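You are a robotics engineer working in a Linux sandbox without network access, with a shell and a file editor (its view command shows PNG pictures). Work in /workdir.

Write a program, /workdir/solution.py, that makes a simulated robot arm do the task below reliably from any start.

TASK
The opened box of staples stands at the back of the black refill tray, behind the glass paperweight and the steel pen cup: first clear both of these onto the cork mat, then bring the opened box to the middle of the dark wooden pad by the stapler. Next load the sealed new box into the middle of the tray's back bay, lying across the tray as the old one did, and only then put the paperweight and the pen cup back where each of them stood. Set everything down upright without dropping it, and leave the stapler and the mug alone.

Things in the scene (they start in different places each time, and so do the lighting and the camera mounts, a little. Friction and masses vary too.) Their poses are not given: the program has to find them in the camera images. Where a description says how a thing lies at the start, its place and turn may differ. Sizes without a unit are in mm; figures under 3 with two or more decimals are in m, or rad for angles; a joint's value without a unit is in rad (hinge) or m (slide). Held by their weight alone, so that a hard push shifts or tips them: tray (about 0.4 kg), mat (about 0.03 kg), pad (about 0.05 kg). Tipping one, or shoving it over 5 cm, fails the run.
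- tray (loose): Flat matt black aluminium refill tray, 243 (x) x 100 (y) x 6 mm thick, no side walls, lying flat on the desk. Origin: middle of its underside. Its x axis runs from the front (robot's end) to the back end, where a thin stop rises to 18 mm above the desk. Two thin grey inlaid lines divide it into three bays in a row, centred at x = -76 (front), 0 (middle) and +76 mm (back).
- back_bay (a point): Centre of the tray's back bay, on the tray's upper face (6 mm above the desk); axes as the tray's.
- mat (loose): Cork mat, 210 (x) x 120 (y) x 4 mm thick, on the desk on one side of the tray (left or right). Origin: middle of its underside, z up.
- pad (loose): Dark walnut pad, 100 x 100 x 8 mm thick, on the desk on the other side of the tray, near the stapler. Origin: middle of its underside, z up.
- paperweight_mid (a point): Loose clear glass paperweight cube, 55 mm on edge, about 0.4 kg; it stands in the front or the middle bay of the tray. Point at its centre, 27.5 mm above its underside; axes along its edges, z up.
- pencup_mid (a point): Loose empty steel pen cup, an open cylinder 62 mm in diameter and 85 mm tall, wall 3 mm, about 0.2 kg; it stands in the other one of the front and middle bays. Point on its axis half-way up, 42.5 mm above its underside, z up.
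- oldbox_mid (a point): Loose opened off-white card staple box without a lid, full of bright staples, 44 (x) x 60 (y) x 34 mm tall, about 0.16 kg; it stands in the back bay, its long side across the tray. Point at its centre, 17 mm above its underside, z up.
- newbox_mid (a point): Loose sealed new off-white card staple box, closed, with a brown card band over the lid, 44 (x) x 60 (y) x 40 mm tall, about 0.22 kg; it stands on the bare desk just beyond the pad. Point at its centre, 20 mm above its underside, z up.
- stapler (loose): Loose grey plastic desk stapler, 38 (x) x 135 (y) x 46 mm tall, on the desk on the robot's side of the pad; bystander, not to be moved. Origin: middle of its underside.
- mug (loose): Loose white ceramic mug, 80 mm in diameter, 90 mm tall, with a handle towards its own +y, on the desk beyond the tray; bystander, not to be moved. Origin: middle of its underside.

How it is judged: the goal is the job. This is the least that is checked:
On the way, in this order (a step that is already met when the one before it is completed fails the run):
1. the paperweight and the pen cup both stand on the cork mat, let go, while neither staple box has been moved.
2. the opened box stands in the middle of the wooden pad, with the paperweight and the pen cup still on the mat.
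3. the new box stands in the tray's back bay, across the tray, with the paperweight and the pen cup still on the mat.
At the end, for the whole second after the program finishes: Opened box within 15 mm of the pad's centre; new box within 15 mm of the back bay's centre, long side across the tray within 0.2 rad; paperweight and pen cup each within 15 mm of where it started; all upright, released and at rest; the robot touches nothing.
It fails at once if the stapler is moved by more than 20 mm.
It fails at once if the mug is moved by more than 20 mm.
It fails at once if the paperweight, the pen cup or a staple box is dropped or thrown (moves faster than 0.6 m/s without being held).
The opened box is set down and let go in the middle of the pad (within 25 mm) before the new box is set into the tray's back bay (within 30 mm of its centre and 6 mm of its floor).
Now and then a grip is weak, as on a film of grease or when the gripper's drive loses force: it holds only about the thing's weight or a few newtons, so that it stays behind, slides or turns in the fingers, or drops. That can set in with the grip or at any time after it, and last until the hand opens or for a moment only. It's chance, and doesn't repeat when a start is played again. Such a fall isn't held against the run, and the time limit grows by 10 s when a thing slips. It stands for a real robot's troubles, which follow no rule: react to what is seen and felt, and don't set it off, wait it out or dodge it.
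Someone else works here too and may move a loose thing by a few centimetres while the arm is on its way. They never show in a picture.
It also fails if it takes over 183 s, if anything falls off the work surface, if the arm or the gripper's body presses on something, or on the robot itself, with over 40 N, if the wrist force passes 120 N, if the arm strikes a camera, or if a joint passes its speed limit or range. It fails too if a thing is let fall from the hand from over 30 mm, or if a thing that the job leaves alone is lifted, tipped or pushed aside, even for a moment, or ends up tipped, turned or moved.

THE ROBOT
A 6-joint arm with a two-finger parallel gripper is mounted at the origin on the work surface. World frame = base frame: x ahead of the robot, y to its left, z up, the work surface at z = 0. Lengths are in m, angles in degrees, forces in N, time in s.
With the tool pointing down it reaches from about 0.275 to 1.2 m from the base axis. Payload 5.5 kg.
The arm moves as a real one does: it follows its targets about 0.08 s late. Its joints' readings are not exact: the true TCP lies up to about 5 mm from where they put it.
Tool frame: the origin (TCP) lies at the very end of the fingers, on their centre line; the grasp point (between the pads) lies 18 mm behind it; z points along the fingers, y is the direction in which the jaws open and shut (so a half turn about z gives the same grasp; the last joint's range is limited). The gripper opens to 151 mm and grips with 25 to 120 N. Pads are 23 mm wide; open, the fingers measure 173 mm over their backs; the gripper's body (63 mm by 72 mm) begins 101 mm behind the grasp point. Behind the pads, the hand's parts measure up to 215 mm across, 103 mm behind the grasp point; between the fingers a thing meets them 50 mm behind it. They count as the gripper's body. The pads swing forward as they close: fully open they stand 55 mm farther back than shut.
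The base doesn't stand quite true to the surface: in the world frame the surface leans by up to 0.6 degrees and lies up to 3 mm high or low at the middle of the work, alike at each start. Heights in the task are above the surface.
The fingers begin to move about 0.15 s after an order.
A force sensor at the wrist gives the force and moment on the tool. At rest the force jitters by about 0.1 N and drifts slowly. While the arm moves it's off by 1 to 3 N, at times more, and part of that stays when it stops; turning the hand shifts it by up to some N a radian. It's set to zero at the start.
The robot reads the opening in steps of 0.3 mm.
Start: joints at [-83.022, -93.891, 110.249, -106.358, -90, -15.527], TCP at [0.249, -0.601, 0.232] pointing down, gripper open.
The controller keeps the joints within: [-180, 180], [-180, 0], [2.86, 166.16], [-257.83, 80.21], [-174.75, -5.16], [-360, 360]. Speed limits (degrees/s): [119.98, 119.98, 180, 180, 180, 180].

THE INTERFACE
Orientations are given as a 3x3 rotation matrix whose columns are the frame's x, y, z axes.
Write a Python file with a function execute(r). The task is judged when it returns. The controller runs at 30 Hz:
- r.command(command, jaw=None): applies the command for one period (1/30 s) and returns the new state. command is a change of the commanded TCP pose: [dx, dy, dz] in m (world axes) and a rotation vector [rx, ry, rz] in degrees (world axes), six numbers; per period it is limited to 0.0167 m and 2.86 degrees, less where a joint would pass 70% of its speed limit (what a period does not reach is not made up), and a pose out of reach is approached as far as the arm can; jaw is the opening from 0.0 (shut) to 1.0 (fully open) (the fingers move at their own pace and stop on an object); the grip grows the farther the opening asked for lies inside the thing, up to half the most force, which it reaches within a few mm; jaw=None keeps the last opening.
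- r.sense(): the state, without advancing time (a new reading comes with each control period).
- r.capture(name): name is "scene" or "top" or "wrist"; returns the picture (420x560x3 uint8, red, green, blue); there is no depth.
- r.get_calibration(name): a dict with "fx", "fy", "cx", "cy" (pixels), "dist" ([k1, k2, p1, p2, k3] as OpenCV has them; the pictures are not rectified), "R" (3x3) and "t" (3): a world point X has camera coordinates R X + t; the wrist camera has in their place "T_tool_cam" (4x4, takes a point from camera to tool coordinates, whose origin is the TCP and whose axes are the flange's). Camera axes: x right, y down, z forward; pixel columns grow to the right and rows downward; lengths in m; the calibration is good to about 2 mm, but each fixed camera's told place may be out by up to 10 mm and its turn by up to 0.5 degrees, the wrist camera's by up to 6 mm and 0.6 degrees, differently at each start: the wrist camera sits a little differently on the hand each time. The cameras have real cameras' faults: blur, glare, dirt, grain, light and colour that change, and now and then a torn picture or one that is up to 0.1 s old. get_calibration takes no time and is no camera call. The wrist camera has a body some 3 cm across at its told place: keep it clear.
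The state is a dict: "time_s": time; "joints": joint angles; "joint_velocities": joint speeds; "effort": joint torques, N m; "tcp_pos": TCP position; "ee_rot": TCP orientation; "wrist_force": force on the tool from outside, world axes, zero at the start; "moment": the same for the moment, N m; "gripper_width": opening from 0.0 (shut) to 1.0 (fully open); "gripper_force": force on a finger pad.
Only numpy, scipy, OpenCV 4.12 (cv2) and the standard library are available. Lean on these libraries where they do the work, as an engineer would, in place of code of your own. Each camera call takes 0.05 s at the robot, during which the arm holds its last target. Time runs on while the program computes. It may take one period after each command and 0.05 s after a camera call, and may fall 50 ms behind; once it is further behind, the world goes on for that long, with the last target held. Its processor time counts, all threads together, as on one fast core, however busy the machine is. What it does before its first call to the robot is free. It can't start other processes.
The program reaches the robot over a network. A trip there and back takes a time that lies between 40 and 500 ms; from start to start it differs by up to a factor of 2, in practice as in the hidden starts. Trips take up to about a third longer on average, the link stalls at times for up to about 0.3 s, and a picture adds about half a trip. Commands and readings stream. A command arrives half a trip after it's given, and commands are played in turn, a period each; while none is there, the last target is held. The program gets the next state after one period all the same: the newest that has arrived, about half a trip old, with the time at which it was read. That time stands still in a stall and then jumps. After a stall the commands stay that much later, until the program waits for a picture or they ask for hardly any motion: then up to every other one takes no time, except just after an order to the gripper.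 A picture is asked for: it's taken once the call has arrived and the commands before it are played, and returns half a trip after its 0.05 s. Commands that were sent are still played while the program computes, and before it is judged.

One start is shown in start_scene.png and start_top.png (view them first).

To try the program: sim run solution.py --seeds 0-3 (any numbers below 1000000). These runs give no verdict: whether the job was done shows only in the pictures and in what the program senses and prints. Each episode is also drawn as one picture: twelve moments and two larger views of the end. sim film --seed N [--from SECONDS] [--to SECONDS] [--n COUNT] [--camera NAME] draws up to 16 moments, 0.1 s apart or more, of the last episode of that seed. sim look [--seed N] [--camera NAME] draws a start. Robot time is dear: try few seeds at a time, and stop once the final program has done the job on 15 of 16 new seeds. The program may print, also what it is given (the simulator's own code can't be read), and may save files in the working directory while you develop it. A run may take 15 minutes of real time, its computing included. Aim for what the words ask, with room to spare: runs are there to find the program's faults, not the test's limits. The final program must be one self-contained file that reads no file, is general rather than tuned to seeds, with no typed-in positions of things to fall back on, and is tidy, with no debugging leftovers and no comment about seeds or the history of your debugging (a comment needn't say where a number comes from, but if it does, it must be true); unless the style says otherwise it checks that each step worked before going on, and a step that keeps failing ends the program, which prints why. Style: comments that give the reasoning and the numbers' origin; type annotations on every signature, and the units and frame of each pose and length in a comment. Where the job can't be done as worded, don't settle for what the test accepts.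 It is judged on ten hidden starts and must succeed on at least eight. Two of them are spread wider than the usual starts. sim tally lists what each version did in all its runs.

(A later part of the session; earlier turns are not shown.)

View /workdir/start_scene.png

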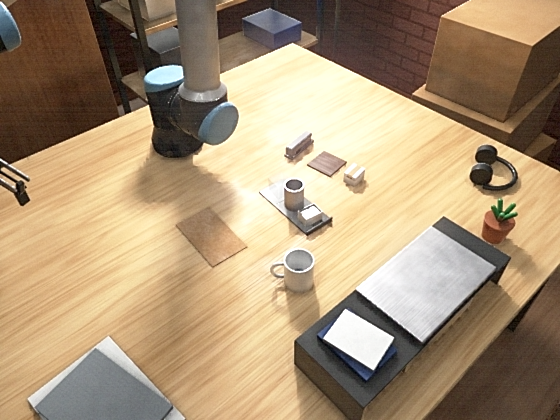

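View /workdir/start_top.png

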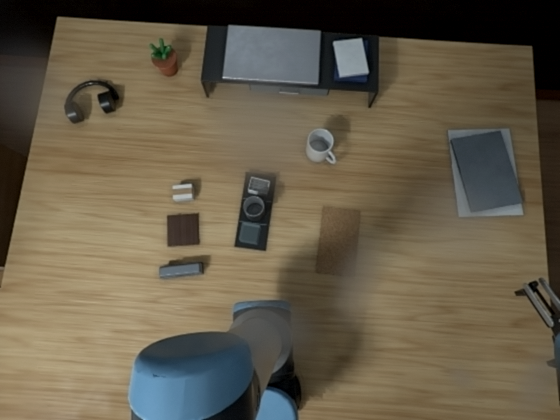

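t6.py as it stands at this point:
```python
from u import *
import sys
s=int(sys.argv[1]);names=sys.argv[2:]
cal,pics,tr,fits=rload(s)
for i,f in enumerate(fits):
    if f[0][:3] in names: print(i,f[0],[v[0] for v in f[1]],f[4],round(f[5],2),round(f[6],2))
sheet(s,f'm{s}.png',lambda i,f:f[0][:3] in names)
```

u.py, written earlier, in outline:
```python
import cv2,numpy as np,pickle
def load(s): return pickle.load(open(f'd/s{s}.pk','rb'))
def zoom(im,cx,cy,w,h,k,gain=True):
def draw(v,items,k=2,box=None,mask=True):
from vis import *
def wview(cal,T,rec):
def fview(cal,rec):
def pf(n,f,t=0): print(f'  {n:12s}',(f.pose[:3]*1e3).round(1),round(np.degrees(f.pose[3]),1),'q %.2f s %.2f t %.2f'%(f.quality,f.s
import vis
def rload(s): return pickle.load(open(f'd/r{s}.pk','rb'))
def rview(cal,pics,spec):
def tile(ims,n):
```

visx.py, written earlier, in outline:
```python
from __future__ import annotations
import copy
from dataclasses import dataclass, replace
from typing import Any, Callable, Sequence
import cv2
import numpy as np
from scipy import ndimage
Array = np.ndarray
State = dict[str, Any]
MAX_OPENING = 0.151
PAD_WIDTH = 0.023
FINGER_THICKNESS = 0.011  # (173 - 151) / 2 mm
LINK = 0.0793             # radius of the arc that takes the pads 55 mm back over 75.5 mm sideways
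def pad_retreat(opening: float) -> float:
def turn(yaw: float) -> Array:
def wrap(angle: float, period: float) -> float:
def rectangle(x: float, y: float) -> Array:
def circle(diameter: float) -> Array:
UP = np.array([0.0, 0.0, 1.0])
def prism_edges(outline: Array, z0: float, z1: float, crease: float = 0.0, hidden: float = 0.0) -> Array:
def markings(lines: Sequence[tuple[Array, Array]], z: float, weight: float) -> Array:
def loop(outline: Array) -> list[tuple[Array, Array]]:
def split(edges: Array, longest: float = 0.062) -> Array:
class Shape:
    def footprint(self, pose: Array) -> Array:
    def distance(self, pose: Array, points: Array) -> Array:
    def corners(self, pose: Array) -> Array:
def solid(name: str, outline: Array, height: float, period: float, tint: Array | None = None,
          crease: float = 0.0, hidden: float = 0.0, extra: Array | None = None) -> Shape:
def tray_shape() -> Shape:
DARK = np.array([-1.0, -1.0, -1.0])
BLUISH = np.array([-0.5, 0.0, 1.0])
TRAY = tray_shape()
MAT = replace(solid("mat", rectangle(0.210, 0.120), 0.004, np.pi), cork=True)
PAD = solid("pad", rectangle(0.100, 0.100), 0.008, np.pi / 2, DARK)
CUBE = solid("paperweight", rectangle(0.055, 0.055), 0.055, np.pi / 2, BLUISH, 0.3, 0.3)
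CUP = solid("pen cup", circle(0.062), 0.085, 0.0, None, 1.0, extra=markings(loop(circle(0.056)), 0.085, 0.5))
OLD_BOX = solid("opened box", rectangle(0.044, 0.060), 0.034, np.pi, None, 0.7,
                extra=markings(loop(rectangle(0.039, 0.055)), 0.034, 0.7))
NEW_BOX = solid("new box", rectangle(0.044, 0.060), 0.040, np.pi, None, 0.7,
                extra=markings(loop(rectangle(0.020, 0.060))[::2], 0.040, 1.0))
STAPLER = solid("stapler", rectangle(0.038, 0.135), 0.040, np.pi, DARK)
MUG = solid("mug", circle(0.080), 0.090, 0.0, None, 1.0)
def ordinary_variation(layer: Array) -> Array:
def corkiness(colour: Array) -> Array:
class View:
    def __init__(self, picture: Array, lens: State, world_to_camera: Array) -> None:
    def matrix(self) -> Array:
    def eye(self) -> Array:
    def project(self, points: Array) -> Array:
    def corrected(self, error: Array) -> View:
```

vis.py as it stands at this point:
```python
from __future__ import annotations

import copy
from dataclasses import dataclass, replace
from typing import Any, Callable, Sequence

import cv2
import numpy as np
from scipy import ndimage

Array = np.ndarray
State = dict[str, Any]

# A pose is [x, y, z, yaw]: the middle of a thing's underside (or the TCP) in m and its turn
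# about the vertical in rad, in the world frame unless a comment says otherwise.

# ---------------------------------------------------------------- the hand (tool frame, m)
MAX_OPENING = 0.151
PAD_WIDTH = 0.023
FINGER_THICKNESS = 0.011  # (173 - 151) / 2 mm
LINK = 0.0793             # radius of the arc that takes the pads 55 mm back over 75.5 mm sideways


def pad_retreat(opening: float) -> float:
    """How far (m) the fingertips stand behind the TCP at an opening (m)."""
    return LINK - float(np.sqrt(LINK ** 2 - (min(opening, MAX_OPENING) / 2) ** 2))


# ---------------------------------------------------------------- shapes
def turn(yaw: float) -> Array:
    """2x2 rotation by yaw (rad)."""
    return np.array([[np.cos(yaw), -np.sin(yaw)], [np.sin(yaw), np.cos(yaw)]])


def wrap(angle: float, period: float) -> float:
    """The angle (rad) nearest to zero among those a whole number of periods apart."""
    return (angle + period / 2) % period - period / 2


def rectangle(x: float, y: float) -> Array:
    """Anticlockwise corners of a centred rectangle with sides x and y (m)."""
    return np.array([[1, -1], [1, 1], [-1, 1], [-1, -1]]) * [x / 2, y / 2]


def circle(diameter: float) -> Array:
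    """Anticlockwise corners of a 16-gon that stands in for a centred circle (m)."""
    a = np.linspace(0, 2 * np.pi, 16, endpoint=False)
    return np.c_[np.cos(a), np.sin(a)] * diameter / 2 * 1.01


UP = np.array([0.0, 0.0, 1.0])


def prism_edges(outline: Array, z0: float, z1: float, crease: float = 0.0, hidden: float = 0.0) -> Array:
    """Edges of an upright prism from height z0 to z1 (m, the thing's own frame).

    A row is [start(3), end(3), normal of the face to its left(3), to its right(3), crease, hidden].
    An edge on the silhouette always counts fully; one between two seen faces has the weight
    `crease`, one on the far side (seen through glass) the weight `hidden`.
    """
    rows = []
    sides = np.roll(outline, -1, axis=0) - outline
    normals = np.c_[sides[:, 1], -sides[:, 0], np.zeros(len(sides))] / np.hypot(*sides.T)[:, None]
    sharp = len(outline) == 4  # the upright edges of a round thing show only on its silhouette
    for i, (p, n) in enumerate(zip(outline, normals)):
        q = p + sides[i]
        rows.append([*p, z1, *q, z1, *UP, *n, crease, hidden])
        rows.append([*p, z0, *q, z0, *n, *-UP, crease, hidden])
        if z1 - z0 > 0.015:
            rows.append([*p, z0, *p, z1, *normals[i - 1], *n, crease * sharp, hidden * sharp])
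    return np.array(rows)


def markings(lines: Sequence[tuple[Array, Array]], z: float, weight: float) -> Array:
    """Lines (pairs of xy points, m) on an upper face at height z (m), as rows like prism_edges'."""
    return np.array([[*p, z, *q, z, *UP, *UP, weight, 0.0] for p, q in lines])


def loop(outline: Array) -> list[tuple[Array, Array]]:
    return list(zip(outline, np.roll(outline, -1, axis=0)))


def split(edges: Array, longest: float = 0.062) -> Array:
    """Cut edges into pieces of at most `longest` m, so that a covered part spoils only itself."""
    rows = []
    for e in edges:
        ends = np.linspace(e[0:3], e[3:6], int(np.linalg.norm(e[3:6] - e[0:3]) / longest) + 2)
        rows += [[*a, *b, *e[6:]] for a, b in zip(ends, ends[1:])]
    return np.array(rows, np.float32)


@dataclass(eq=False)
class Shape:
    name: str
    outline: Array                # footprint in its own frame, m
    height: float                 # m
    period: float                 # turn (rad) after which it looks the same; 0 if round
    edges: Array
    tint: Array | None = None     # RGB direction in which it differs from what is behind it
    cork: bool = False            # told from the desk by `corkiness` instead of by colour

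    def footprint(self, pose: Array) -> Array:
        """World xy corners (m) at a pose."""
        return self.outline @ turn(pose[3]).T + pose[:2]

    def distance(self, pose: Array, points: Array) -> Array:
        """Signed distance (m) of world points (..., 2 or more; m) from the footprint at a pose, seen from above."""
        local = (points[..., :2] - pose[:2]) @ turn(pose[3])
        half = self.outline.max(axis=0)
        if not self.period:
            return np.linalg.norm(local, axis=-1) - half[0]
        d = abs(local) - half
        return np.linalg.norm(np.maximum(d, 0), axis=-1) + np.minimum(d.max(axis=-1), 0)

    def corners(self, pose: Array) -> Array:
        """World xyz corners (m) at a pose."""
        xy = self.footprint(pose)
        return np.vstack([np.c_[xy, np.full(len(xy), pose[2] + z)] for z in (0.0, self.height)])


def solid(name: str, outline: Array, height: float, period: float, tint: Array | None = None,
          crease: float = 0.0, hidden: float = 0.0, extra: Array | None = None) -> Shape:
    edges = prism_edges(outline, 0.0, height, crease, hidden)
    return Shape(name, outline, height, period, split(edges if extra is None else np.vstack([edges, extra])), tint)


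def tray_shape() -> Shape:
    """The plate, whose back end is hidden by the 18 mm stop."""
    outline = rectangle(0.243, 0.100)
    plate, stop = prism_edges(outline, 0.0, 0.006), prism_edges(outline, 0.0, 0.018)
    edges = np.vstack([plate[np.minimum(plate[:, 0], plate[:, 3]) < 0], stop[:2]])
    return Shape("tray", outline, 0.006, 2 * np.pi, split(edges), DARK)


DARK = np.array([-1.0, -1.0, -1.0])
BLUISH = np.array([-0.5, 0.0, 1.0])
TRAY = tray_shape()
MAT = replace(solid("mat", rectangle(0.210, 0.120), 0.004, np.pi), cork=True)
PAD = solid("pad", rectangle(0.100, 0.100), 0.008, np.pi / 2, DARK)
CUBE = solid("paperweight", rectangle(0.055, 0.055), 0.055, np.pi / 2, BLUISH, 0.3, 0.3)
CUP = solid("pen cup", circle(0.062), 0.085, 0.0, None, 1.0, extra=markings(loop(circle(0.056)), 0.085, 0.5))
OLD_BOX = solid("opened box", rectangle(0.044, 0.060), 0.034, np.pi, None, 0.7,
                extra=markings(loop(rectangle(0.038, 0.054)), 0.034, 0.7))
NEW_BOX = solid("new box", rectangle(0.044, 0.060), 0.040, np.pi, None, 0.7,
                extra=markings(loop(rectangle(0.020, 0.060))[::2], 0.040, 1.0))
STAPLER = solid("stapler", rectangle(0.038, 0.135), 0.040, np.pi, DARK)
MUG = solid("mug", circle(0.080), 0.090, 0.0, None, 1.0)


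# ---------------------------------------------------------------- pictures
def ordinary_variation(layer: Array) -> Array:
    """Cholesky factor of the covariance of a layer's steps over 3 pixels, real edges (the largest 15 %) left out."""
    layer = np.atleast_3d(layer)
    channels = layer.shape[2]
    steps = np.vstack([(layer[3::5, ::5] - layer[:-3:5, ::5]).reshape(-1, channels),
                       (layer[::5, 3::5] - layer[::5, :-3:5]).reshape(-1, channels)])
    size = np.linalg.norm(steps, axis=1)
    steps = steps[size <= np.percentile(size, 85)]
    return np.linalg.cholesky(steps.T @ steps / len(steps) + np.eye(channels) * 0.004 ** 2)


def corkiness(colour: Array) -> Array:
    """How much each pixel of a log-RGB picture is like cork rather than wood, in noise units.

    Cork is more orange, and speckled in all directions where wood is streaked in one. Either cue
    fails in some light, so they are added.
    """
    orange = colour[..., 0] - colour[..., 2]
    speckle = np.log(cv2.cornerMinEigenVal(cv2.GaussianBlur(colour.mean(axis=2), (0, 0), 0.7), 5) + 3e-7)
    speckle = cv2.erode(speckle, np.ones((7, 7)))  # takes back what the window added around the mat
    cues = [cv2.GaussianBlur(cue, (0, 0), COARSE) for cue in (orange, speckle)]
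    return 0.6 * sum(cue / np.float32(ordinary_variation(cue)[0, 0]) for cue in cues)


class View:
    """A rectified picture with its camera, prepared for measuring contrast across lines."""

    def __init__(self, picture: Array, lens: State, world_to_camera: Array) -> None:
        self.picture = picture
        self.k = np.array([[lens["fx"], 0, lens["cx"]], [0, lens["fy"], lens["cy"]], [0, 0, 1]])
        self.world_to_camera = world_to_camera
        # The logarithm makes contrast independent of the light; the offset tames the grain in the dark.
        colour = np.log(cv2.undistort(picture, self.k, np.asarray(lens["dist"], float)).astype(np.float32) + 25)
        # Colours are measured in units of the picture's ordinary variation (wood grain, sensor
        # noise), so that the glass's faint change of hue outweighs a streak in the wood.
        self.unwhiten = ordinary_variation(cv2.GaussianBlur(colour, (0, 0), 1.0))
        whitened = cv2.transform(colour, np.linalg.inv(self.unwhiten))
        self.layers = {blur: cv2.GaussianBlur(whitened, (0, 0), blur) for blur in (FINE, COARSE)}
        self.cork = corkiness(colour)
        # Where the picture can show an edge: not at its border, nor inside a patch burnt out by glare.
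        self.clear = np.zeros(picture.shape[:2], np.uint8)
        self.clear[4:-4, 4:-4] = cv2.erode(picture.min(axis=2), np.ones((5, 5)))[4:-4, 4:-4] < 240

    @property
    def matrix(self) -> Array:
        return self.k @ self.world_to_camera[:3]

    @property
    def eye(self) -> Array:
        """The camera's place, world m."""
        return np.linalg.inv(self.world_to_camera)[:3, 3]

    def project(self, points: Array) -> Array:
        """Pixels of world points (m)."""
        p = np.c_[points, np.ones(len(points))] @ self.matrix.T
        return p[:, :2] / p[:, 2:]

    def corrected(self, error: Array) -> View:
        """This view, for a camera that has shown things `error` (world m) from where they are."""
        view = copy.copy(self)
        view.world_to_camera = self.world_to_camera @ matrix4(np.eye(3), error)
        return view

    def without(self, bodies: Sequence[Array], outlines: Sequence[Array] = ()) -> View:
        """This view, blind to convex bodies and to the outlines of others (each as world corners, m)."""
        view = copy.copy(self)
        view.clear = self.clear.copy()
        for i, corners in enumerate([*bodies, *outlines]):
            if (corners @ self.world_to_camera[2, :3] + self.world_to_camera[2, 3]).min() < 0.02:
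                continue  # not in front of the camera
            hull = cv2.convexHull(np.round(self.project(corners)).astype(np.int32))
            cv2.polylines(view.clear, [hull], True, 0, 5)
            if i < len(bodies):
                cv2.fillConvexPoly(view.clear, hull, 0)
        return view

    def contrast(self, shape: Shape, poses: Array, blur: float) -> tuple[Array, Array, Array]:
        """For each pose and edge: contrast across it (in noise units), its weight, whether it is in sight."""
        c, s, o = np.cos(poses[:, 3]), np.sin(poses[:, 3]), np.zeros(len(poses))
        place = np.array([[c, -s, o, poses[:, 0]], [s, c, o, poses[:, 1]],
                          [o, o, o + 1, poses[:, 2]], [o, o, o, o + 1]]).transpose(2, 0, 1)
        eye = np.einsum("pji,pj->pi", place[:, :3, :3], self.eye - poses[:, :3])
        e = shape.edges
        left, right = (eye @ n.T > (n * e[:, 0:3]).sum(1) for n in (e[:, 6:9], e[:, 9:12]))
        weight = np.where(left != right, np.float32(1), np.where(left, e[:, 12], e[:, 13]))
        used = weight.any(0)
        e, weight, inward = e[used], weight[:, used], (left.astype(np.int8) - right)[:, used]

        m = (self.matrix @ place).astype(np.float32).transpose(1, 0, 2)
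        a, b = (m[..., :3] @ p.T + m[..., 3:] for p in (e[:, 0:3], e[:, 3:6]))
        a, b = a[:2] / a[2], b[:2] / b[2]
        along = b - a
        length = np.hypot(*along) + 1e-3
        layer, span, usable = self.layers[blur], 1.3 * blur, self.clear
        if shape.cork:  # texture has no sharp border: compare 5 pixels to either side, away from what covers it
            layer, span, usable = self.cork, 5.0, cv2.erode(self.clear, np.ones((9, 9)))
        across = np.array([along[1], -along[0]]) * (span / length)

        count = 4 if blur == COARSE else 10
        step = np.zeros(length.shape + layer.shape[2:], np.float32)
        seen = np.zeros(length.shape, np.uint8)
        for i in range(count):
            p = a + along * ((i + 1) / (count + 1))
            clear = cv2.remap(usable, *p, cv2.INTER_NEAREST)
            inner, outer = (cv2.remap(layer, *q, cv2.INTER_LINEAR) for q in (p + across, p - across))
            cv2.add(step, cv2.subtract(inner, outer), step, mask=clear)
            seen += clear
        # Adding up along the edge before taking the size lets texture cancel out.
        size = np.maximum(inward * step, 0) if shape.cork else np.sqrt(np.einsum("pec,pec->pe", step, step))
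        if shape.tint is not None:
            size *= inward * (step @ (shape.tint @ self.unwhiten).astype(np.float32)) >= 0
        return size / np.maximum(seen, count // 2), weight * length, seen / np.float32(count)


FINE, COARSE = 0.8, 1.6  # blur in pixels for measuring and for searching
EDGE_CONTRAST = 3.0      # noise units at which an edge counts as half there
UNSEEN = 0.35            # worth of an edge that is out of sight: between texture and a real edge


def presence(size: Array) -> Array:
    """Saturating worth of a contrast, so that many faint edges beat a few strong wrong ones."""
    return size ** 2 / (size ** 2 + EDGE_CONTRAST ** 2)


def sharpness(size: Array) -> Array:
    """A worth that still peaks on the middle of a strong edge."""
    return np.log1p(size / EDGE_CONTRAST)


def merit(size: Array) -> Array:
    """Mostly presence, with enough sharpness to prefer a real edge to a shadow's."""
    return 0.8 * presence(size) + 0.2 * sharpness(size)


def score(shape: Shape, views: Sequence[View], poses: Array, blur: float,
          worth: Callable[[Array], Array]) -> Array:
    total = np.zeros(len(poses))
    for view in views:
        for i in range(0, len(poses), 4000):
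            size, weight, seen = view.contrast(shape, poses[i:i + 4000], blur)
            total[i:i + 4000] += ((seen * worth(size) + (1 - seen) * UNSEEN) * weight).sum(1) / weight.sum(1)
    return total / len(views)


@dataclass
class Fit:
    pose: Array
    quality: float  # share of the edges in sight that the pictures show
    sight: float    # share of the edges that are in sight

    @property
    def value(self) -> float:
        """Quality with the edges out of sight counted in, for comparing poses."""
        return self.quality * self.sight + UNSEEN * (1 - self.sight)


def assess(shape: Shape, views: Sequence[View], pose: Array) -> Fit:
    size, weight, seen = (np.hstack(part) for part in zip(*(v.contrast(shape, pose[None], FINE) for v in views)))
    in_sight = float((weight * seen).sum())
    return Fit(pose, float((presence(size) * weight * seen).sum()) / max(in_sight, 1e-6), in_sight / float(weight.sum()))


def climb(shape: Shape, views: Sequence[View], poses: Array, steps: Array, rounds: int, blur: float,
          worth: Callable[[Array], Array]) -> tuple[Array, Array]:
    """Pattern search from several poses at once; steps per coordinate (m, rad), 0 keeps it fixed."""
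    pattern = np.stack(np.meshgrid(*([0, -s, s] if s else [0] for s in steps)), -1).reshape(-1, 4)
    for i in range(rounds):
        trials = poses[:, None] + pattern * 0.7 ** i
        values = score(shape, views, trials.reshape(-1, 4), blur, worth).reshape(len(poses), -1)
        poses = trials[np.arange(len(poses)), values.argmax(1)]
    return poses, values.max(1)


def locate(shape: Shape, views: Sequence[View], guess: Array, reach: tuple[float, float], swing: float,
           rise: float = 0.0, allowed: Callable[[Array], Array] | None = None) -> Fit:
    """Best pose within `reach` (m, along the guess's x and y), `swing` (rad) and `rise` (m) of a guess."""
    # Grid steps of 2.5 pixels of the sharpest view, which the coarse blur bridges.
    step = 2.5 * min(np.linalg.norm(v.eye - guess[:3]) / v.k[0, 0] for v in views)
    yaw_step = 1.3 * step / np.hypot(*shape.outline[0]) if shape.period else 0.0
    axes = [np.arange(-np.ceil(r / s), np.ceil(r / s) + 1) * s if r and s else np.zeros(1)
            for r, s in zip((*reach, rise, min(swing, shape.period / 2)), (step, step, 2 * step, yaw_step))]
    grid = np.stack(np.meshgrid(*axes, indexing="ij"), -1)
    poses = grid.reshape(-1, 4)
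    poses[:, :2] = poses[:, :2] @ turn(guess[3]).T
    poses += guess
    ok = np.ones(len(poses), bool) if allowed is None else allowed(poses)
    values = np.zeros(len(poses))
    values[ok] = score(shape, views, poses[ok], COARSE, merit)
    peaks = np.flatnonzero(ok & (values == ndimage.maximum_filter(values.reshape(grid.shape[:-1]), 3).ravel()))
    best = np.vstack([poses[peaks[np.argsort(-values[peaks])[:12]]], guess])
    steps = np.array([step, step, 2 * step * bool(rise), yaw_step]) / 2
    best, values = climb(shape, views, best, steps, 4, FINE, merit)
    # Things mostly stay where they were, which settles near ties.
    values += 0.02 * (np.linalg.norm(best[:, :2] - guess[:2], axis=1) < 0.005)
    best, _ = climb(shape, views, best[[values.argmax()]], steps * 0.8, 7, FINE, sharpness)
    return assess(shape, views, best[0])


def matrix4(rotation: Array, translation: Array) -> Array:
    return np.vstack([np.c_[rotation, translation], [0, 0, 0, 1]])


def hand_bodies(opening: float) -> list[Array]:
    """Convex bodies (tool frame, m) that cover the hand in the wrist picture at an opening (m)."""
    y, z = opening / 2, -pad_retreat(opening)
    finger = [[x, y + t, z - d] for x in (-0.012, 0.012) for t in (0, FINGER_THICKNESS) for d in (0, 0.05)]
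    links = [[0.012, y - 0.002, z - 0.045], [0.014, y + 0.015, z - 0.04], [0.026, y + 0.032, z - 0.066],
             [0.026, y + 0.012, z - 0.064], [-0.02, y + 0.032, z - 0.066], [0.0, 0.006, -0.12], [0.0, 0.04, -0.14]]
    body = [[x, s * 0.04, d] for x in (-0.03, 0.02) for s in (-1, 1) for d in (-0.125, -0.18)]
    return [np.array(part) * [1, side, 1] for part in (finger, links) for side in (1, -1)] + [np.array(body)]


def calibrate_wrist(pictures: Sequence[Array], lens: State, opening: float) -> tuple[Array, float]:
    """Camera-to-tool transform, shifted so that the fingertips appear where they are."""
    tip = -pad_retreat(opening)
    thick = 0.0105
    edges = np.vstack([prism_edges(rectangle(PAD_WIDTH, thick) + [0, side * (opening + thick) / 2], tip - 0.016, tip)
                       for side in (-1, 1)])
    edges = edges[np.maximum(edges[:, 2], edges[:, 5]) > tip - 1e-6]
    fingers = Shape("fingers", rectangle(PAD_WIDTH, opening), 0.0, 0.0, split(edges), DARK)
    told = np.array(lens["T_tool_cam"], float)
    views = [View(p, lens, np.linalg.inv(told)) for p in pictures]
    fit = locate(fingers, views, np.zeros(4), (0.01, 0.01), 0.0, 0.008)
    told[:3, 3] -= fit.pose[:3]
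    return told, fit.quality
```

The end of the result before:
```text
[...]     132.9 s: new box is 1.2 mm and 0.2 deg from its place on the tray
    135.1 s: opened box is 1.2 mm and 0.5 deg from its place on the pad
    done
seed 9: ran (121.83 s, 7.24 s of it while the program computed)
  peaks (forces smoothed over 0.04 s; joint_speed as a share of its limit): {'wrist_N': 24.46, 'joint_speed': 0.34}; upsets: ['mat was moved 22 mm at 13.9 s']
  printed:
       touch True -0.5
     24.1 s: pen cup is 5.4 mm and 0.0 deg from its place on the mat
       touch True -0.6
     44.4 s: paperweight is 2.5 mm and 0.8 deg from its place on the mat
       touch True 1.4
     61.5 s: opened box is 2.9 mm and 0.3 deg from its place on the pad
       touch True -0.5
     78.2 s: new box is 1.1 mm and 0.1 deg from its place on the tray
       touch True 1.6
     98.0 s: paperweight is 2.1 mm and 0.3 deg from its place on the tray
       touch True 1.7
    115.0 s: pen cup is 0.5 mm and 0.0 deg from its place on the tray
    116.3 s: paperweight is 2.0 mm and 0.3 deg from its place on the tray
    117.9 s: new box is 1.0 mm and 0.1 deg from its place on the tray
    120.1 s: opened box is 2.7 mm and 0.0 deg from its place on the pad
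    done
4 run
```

```bash
cd /workdir; python3 t6.py 7 mat | head -32; python3 t6.py 8 mat | head -12; python3 -c "
from u import *
cal,pics,tr,fits=rload(7)
ims=[]
for p in (5,7,8,9,11,12):
  fs=[f for f in fits if f[0]=='mat' and f[1][0][0]==p]
  if not fs: continue
  v=rview(cal,pics,fs[0][1][0]);ims.append(draw(v,[(MAT,f[4]) for f in fs],1))
  v.picture=cv2.cvtColor(np.clip(100+(v.cork-np.median(v.cork))*8,0,255).astype(np.uint8),cv2.COLOR_GRAY2BGR)
  ims.append(draw(v,[(MAT,f[4]) for f in fs],1))
cv2.imwrite('m0.png',tile(ims,4))
"
```

View /workdir/m0.png

```text
12 mat [3, 4] [ 0.4383 -0.159  -0.0016  0.1046] 0.52 1.0
14 mat [5] [ 0.4385 -0.1594 -0.0016  0.0658] 0.6 1.0
15 mat [5] [ 0.4385 -0.1594 -0.0016  0.0658] 0.6 1.0
18 mat [7] [ 0.4339 -0.1536 -0.0016  0.052 ] 0.72 0.42
19 mat [7] [ 0.436  -0.1801 -0.0016  0.1055] 0.8 0.42
20 mat [8] [ 0.4357 -0.1804 -0.0016  0.1129] 0.65 0.43
21 mat [8] [ 0.434  -0.1585 -0.0016  0.0874] 0.73 0.42
23 mat [9] [ 0.4374 -0.1811 -0.0016  0.1562] 0.56 0.9
24 mat [9] [ 0.4347 -0.1569 -0.0016  0.1027] 0.67 0.85
26 mat [10] [ 0.4348 -0.1571 -0.0016  0.1054] 0.68 0.86
27 mat [10] [ 0.4348 -0.1571 -0.0016  0.1054] 0.68 0.86
30 mat [12] [ 0.4341 -0.1542 -0.0016  0.0311] 0.7 0.43
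31 mat [12] [ 0.437  -0.1819 -0.0016  0.1394] 0.84 0.42
32 mat [13] [ 0.437  -0.1812 -0.0016  0.1239] 0.65 0.43
33 mat [13] [ 0.4345 -0.1604 -0.0016  0.1014] 0.71 0.43
35 mat [14] [ 0.436  -0.18   -0.0016  0.1136] 0.55 0.9
36 mat [14] [ 0.4343 -0.1574 -0.0016  0.095 ] 0.66 0.86
38 mat [15] [ 0.4346 -0.1573 -0.0016  0.095 ] 0.68 0.86
39 mat [15] [ 0.4346 -0.1573 -0.0016  0.095 ] 0.68 0.86
42 mat [17] [ 0.4339 -0.1575 -0.0016  0.0707] 0.7 0.43
43 mat [17] [ 0.4359 -0.1806 -0.0016  0.1142] 0.78 0.42
44 mat [18] [ 0.4358 -0.1814 -0.0016  0.1228] 0.66 0.43
45 mat [18] [ 0.434  -0.1583 -0.0016  0.0782] 0.72 0.43
47 mat [19] [ 0.4363 -0.1801 -0.0016  0.1234] 0.55 0.9
48 mat [19] [ 0.4344 -0.157  -0.0016  0.1056] 0.67 0.85
50 mat [20] [ 0.4347 -0.1575 -0.0016  0.098 ] 0.67 0.86
51 mat [20] [ 0.4347 -0.1575 -0.0016  0.098 ] 0.67 0.86
54 mat [22] [ 0.4345 -0.1586 -0.0016  0.088 ] 0.71 0.43
55 mat [22] [ 0.4362 -0.1829 -0.0016  0.1399] 0.8 0.41
56 mat [23] [ 0.4365 -0.1805 -0.0016  0.1166] 0.66 0.43
57 mat [23] [ 0.4339 -0.156  -0.0016  0.0508] 0.74 0.43
59 mat [24] [ 0.4363 -0.1798 -0.0016  0.1213] 0.55 0.9
12 mat [3, 4] [ 0.4711  0.2239 -0.0008 -0.0424] 0.87 0.98
14 mat [5] [ 0.4716  0.2241 -0.0008 -0.039 ] 0.84 1.0
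15 mat [5] [ 0.4716  0.2241 -0.0008 -0.039 ] 0.84 1.0
18 mat [7] [ 0.4795  0.2338 -0.0008  0.0069] 0.92 0.47
19 mat [7] [ 0.481   0.2439 -0.0008 -0.1132] 0.93 0.47
21 mat [8] [ 0.4814  0.2364 -0.0008 -0.0275] 0.89 0.83
22 mat [8] [ 0.482   0.237  -0.0008 -0.0359] 0.89 0.84
24 mat [9] [ 0.4815  0.2366 -0.0008 -0.0294] 0.89 0.83
25 mat [9] [ 0.4815  0.2366 -0.0008 -0.0294] 0.89 0.83
28 mat [11] [ 0.4804  0.2377 -0.0008 -0.0309] 0.9 0.43
29 mat [11] [ 0.4804  0.2377 -0.0008 -0.0309] 0.9 0.43
31 mat [12] [ 0.481   0.2357 -0.0008 -0.0125] 0.91 0.92
```

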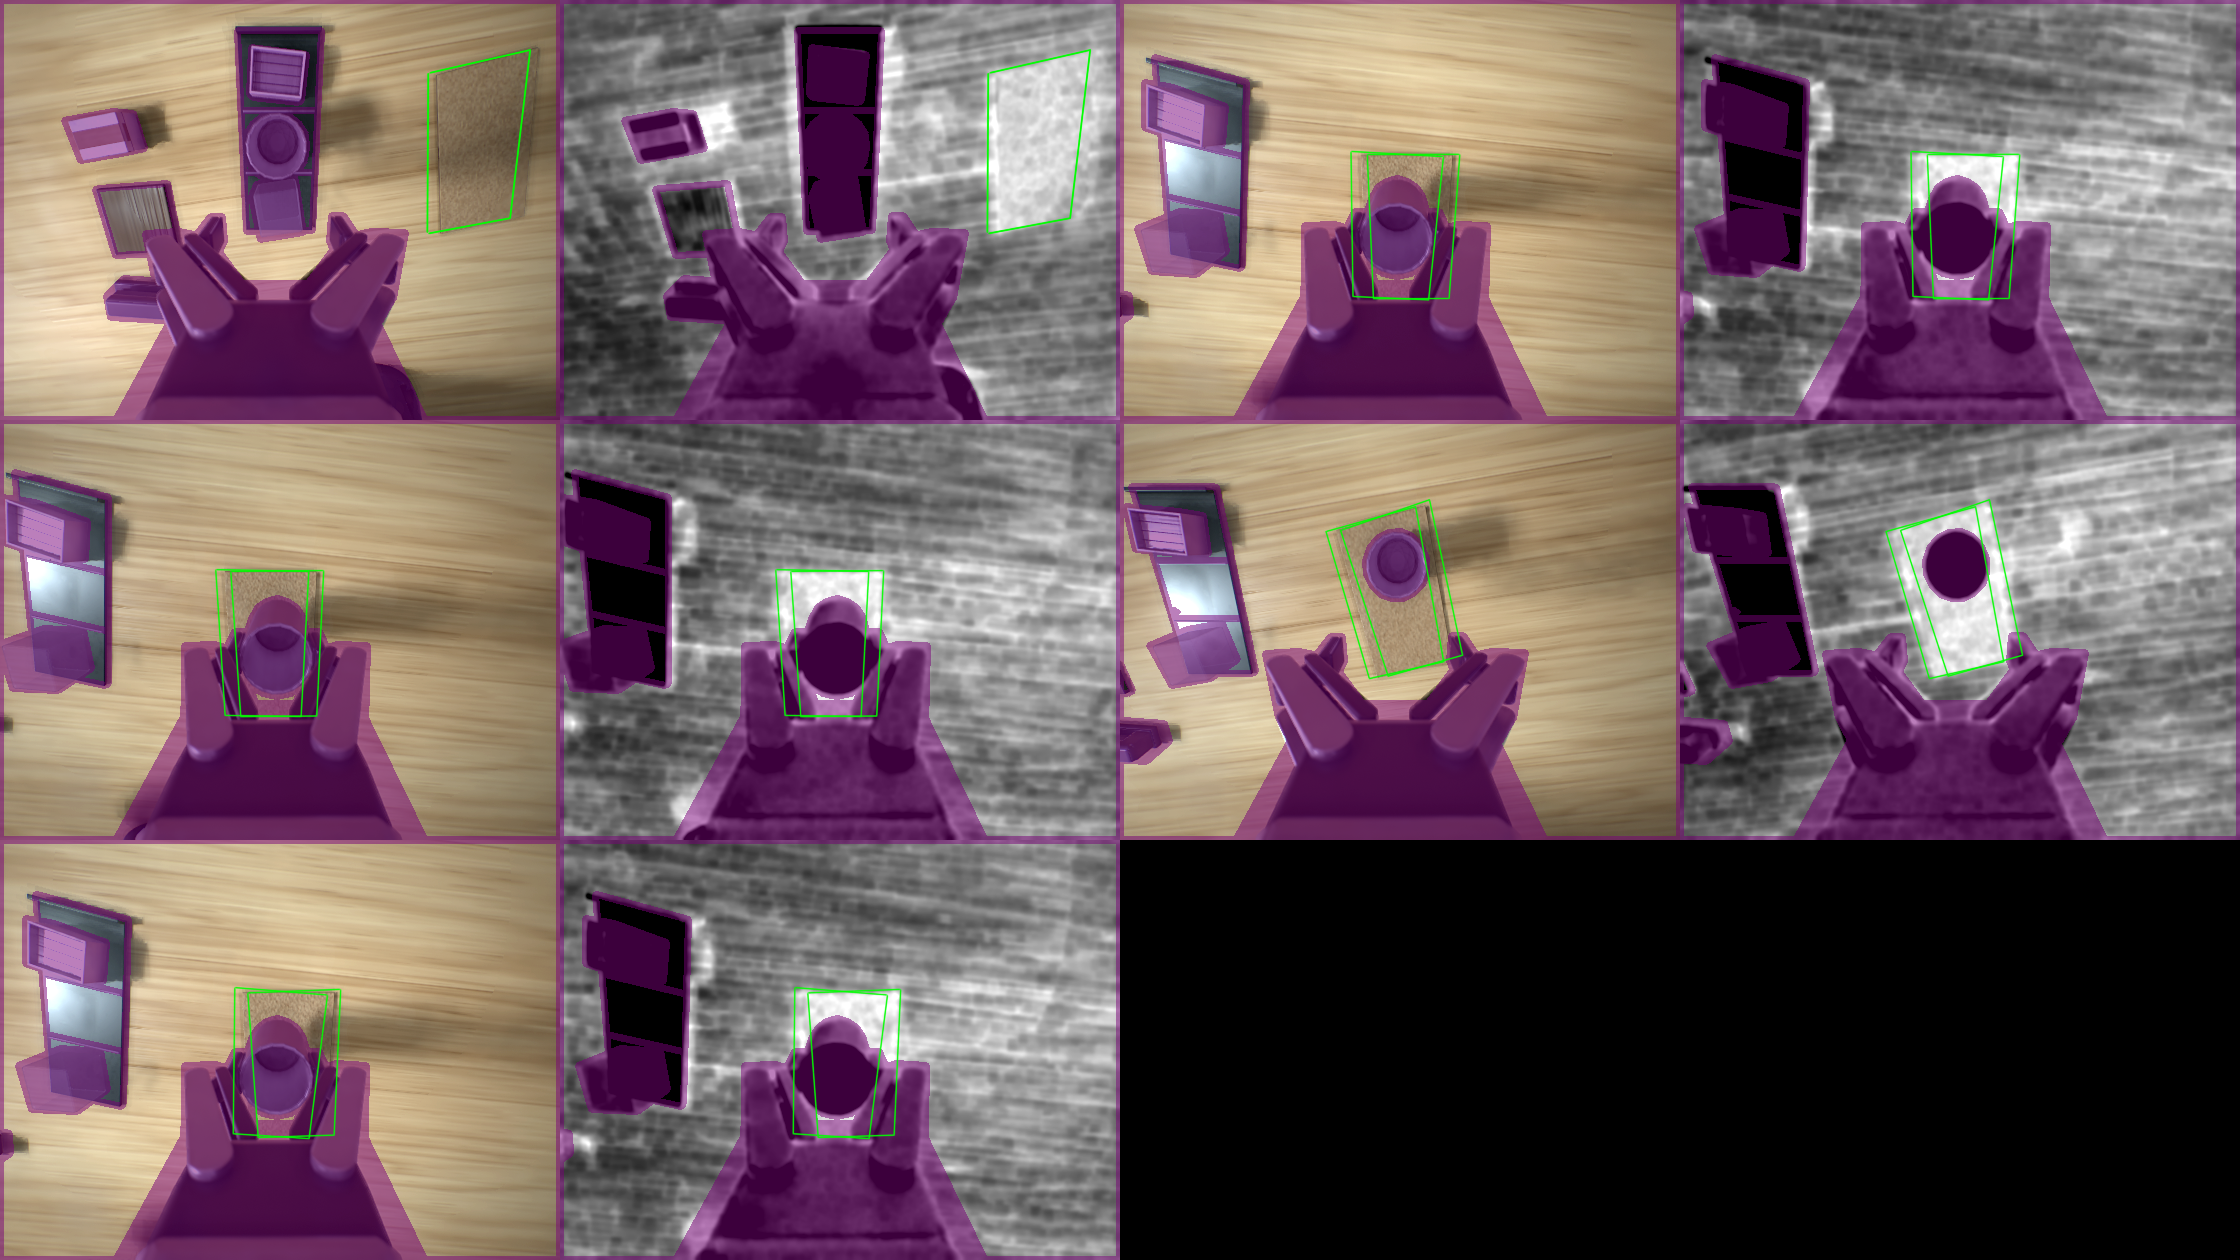

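```bash
cd /workdir; python3 - <<'E'
def rep(s,a,b):
    assert s.count(a)==1,a
    return s.replace(a,b)
s=open('vis.py').read()
a=s.index('    speckle = np.log(cv2.cornerMin');b=s.index('    cues = [')
s=s[:a]+'''    ev = cv2.cornerEigenValsAndVecs(cv2.GaussianBlur(colour.mean(axis=2), (0, 0), 0.7), 5, 3)
    speckle = np.log(np.maximum(ev[...,1],0)+OPT['fl'])-OPT['k']*np.log(ev[...,0]+OPT['fl'])
    if OPT['er']: speckle = cv2.erode(speckle, np.ones((OPT['er'],)*2))
'''+s[b:]
s=rep(s,"self.cork, 5.0,","self.cork, OPT['span'],")
s=rep(s,'''        return size / np.maximum(seen, count // 2), weight * length''','''        if shape.cork and OPT['mix']:
            plain=self.contrast(replace(shape,cork=False),poses,blur)[0]
            size=size / np.maximum(seen, count // 2)
            return (np.sqrt(size*plain) if OPT['mix']==2 else (size+plain)/2), weight*length, seen/np.float32(count)
        return size / np.maximum(seen, count // 2), weight * length''')
s+='''
OPT=dict(fl=3e-7,k=0,er=7,span=5,mix=0)
'''
open('visx.py','w').write(s)
E
cat > t11.py <<'E'
import visx as V,u,cv2,numpy as np,sys
from multiprocessing import Pool
cv2.setNumThreads(1)
B=dict(fl=3e-7,k=0,er=7,span=5,mix=0)
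VAR=[{},dict(k=.5,er=0),dict(k=.5,er=3),dict(k=.8,er=0),dict(k=.6,er=0,span=7),dict(k=.6,er=0,fl=2e-6),dict(k=.6,er=0,mix=1),dict(k=.6,er=0,mix=2)]
def job(s):
    cal,pics,tr,fits=u.rload(s);out=[];rng=np.random.default_rng(s)
    M={f[1][-1][0]:f for f in fits if f[0]=='mat' and pics[f[1][-1][0]][0]=='wrist'}
    def mk(f):
        spec=f[1][-1];v=V.View(pics[spec[0]][1],cal['wrist'],spec[1]);v.clear=np.unpackbits(spec[2]).reshape(420,560);return v
    ks=sorted(M);moved={2:14.5,8:14.5,9:14.5}.get(s,0)
    ks=[k for k in ks if pics[k][2]['time_s']>moved][:9]
    late=[mk(M[k]) for k in ks if np.linalg.norm((mk(M[k]).eye-M[k][4][:3])[:2])<.12]
    truth=V.locate(V.replace(V.MAT,cork=False),late,M[ks[-1]][4],(.025,.025),.1).pose
    img=u.draw(late[-1],[(V.MAT,truth)],1,(280,140,240,280))
    for k in ks:
        g=truth+[*rng.uniform(-.02,.02,2),0,0];r=[]
        for o in VAR:
            V.OPT.update(B);V.OPT.update(o)
            x=V.locate(V.MAT,[mk(M[k])],g,(.06,.06),.3);r.append((np.linalg.norm((x.pose-truth)[:2])*1e3,x.quality,abs(x.pose[3]-truth[3])))
        out.append((s,k,r))
    return out,img
if __name__=='__main__':
    R=Pool(4).map(job,[int(a) for a in sys.argv[1:]]);cv2.imwrite('m0.png',u.tile([r[1] for r in R],7));R=sum([r[0] for r in R],[])
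    np.set_printoptions(precision=2,suppress=True,linewidth=150)
    A=np.array([x[2] for x in R]);print(len(A),'>8',(A[...,0]>8).sum(0),'\nmean',A[...,0].mean(0),'\nmax',A[...,0].max(0),'\nqmin',A[...,1].min(0),'\nyaw95',np.percentile(A[...,2],95,axis=0))
    for x in R:
        if max(e[0] for e in x[2][1:])>10: print(x[:2],np.round([e[0] for e in x[2]]))
E
OMP_NUM_THREADS=1 python3 t11.py 0 1 2 3 4 5 6 7 8 9 14 23 29
```

View /workdir/m0.png

```text
98 >8 [20 25 23 20 35 25  2  5] 
mean [4.74 6.16 5.6  5.78 7.77 6.13 2.49 3.08] 
max [20.59 15.06 15.23 19.18 26.54 15.19  8.67 19.7 ] 
qmin [0.48 0.38 0.39 0.35 0.35 0.37 0.46 0.29] 
yaw95 [0.08 0.08 0.07 0.05 0.1  0.08 0.02 0.03]
(0, 7) [ 6. 13. 14.  3. 14. 14.  1.  1.]
(2, 8) [13. 11. 11. 18. 18. 15.  1.  0.]
(3, 11) [ 8. 13. 12.  4.  4. 12.  2.  1.]
(4, 8) [ 3.  8.  7.  8. 16.  8.  4.  3.]
(6, 4) [ 1. 13. 12. 13. 13. 13.  2.  5.]
(6, 5) [ 8. 14.  9. 14. 13. 14.  2.  5.]
(6, 9) [ 7. 12. 12. 10. 14. 11.  3.  6.]
(7, 4) [ 8.  9.  8. 19. 12.  9.  8. 20.]
(7, 5) [10. 11. 11. 12. 15. 11.  8.  5.]
(7, 7) [12. 12. 12. 12. 27. 12.  6.  9.]
(7, 8) [10. 14. 14. 15. 18. 14.  2. 11.]
(7, 9) [11. 14. 13. 14. 13. 14.  0.  5.]
(7, 10) [12. 14. 13. 15. 14. 14.  0.  5.]
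(7, 12) [13. 13. 13. 13. 19. 14.  7.  9.]
(7, 13) [ 9. 15. 14. 15. 18. 14.  2.  5.]
(7, 14) [11. 14. 13. 15. 14. 14.  0.  6.]
(8, 13) [ 8. 11. 11. 11.  5. 11.  1.  2.]
(9, 10) [ 8.  8.  8.  7. 11.  8.  4.  4.]
(23, 4) [21. 15. 15. 14. 17. 15.  7.  8.]
(23, 7) [ 2. 12.  3.  4. 15. 12.  3.  3.]
(23, 9) [ 7.  9. 10. 15. 13.  9.  5.  5.]
(29, 4) [11. 12. 12. 11. 13. 12.  9.  9.]
(29, 5) [ 8.  7.  7.  7. 11.  7.  6.  6.]
(29, 8) [12. 13. 10.  7. 13. 10.  2.  2.]
```

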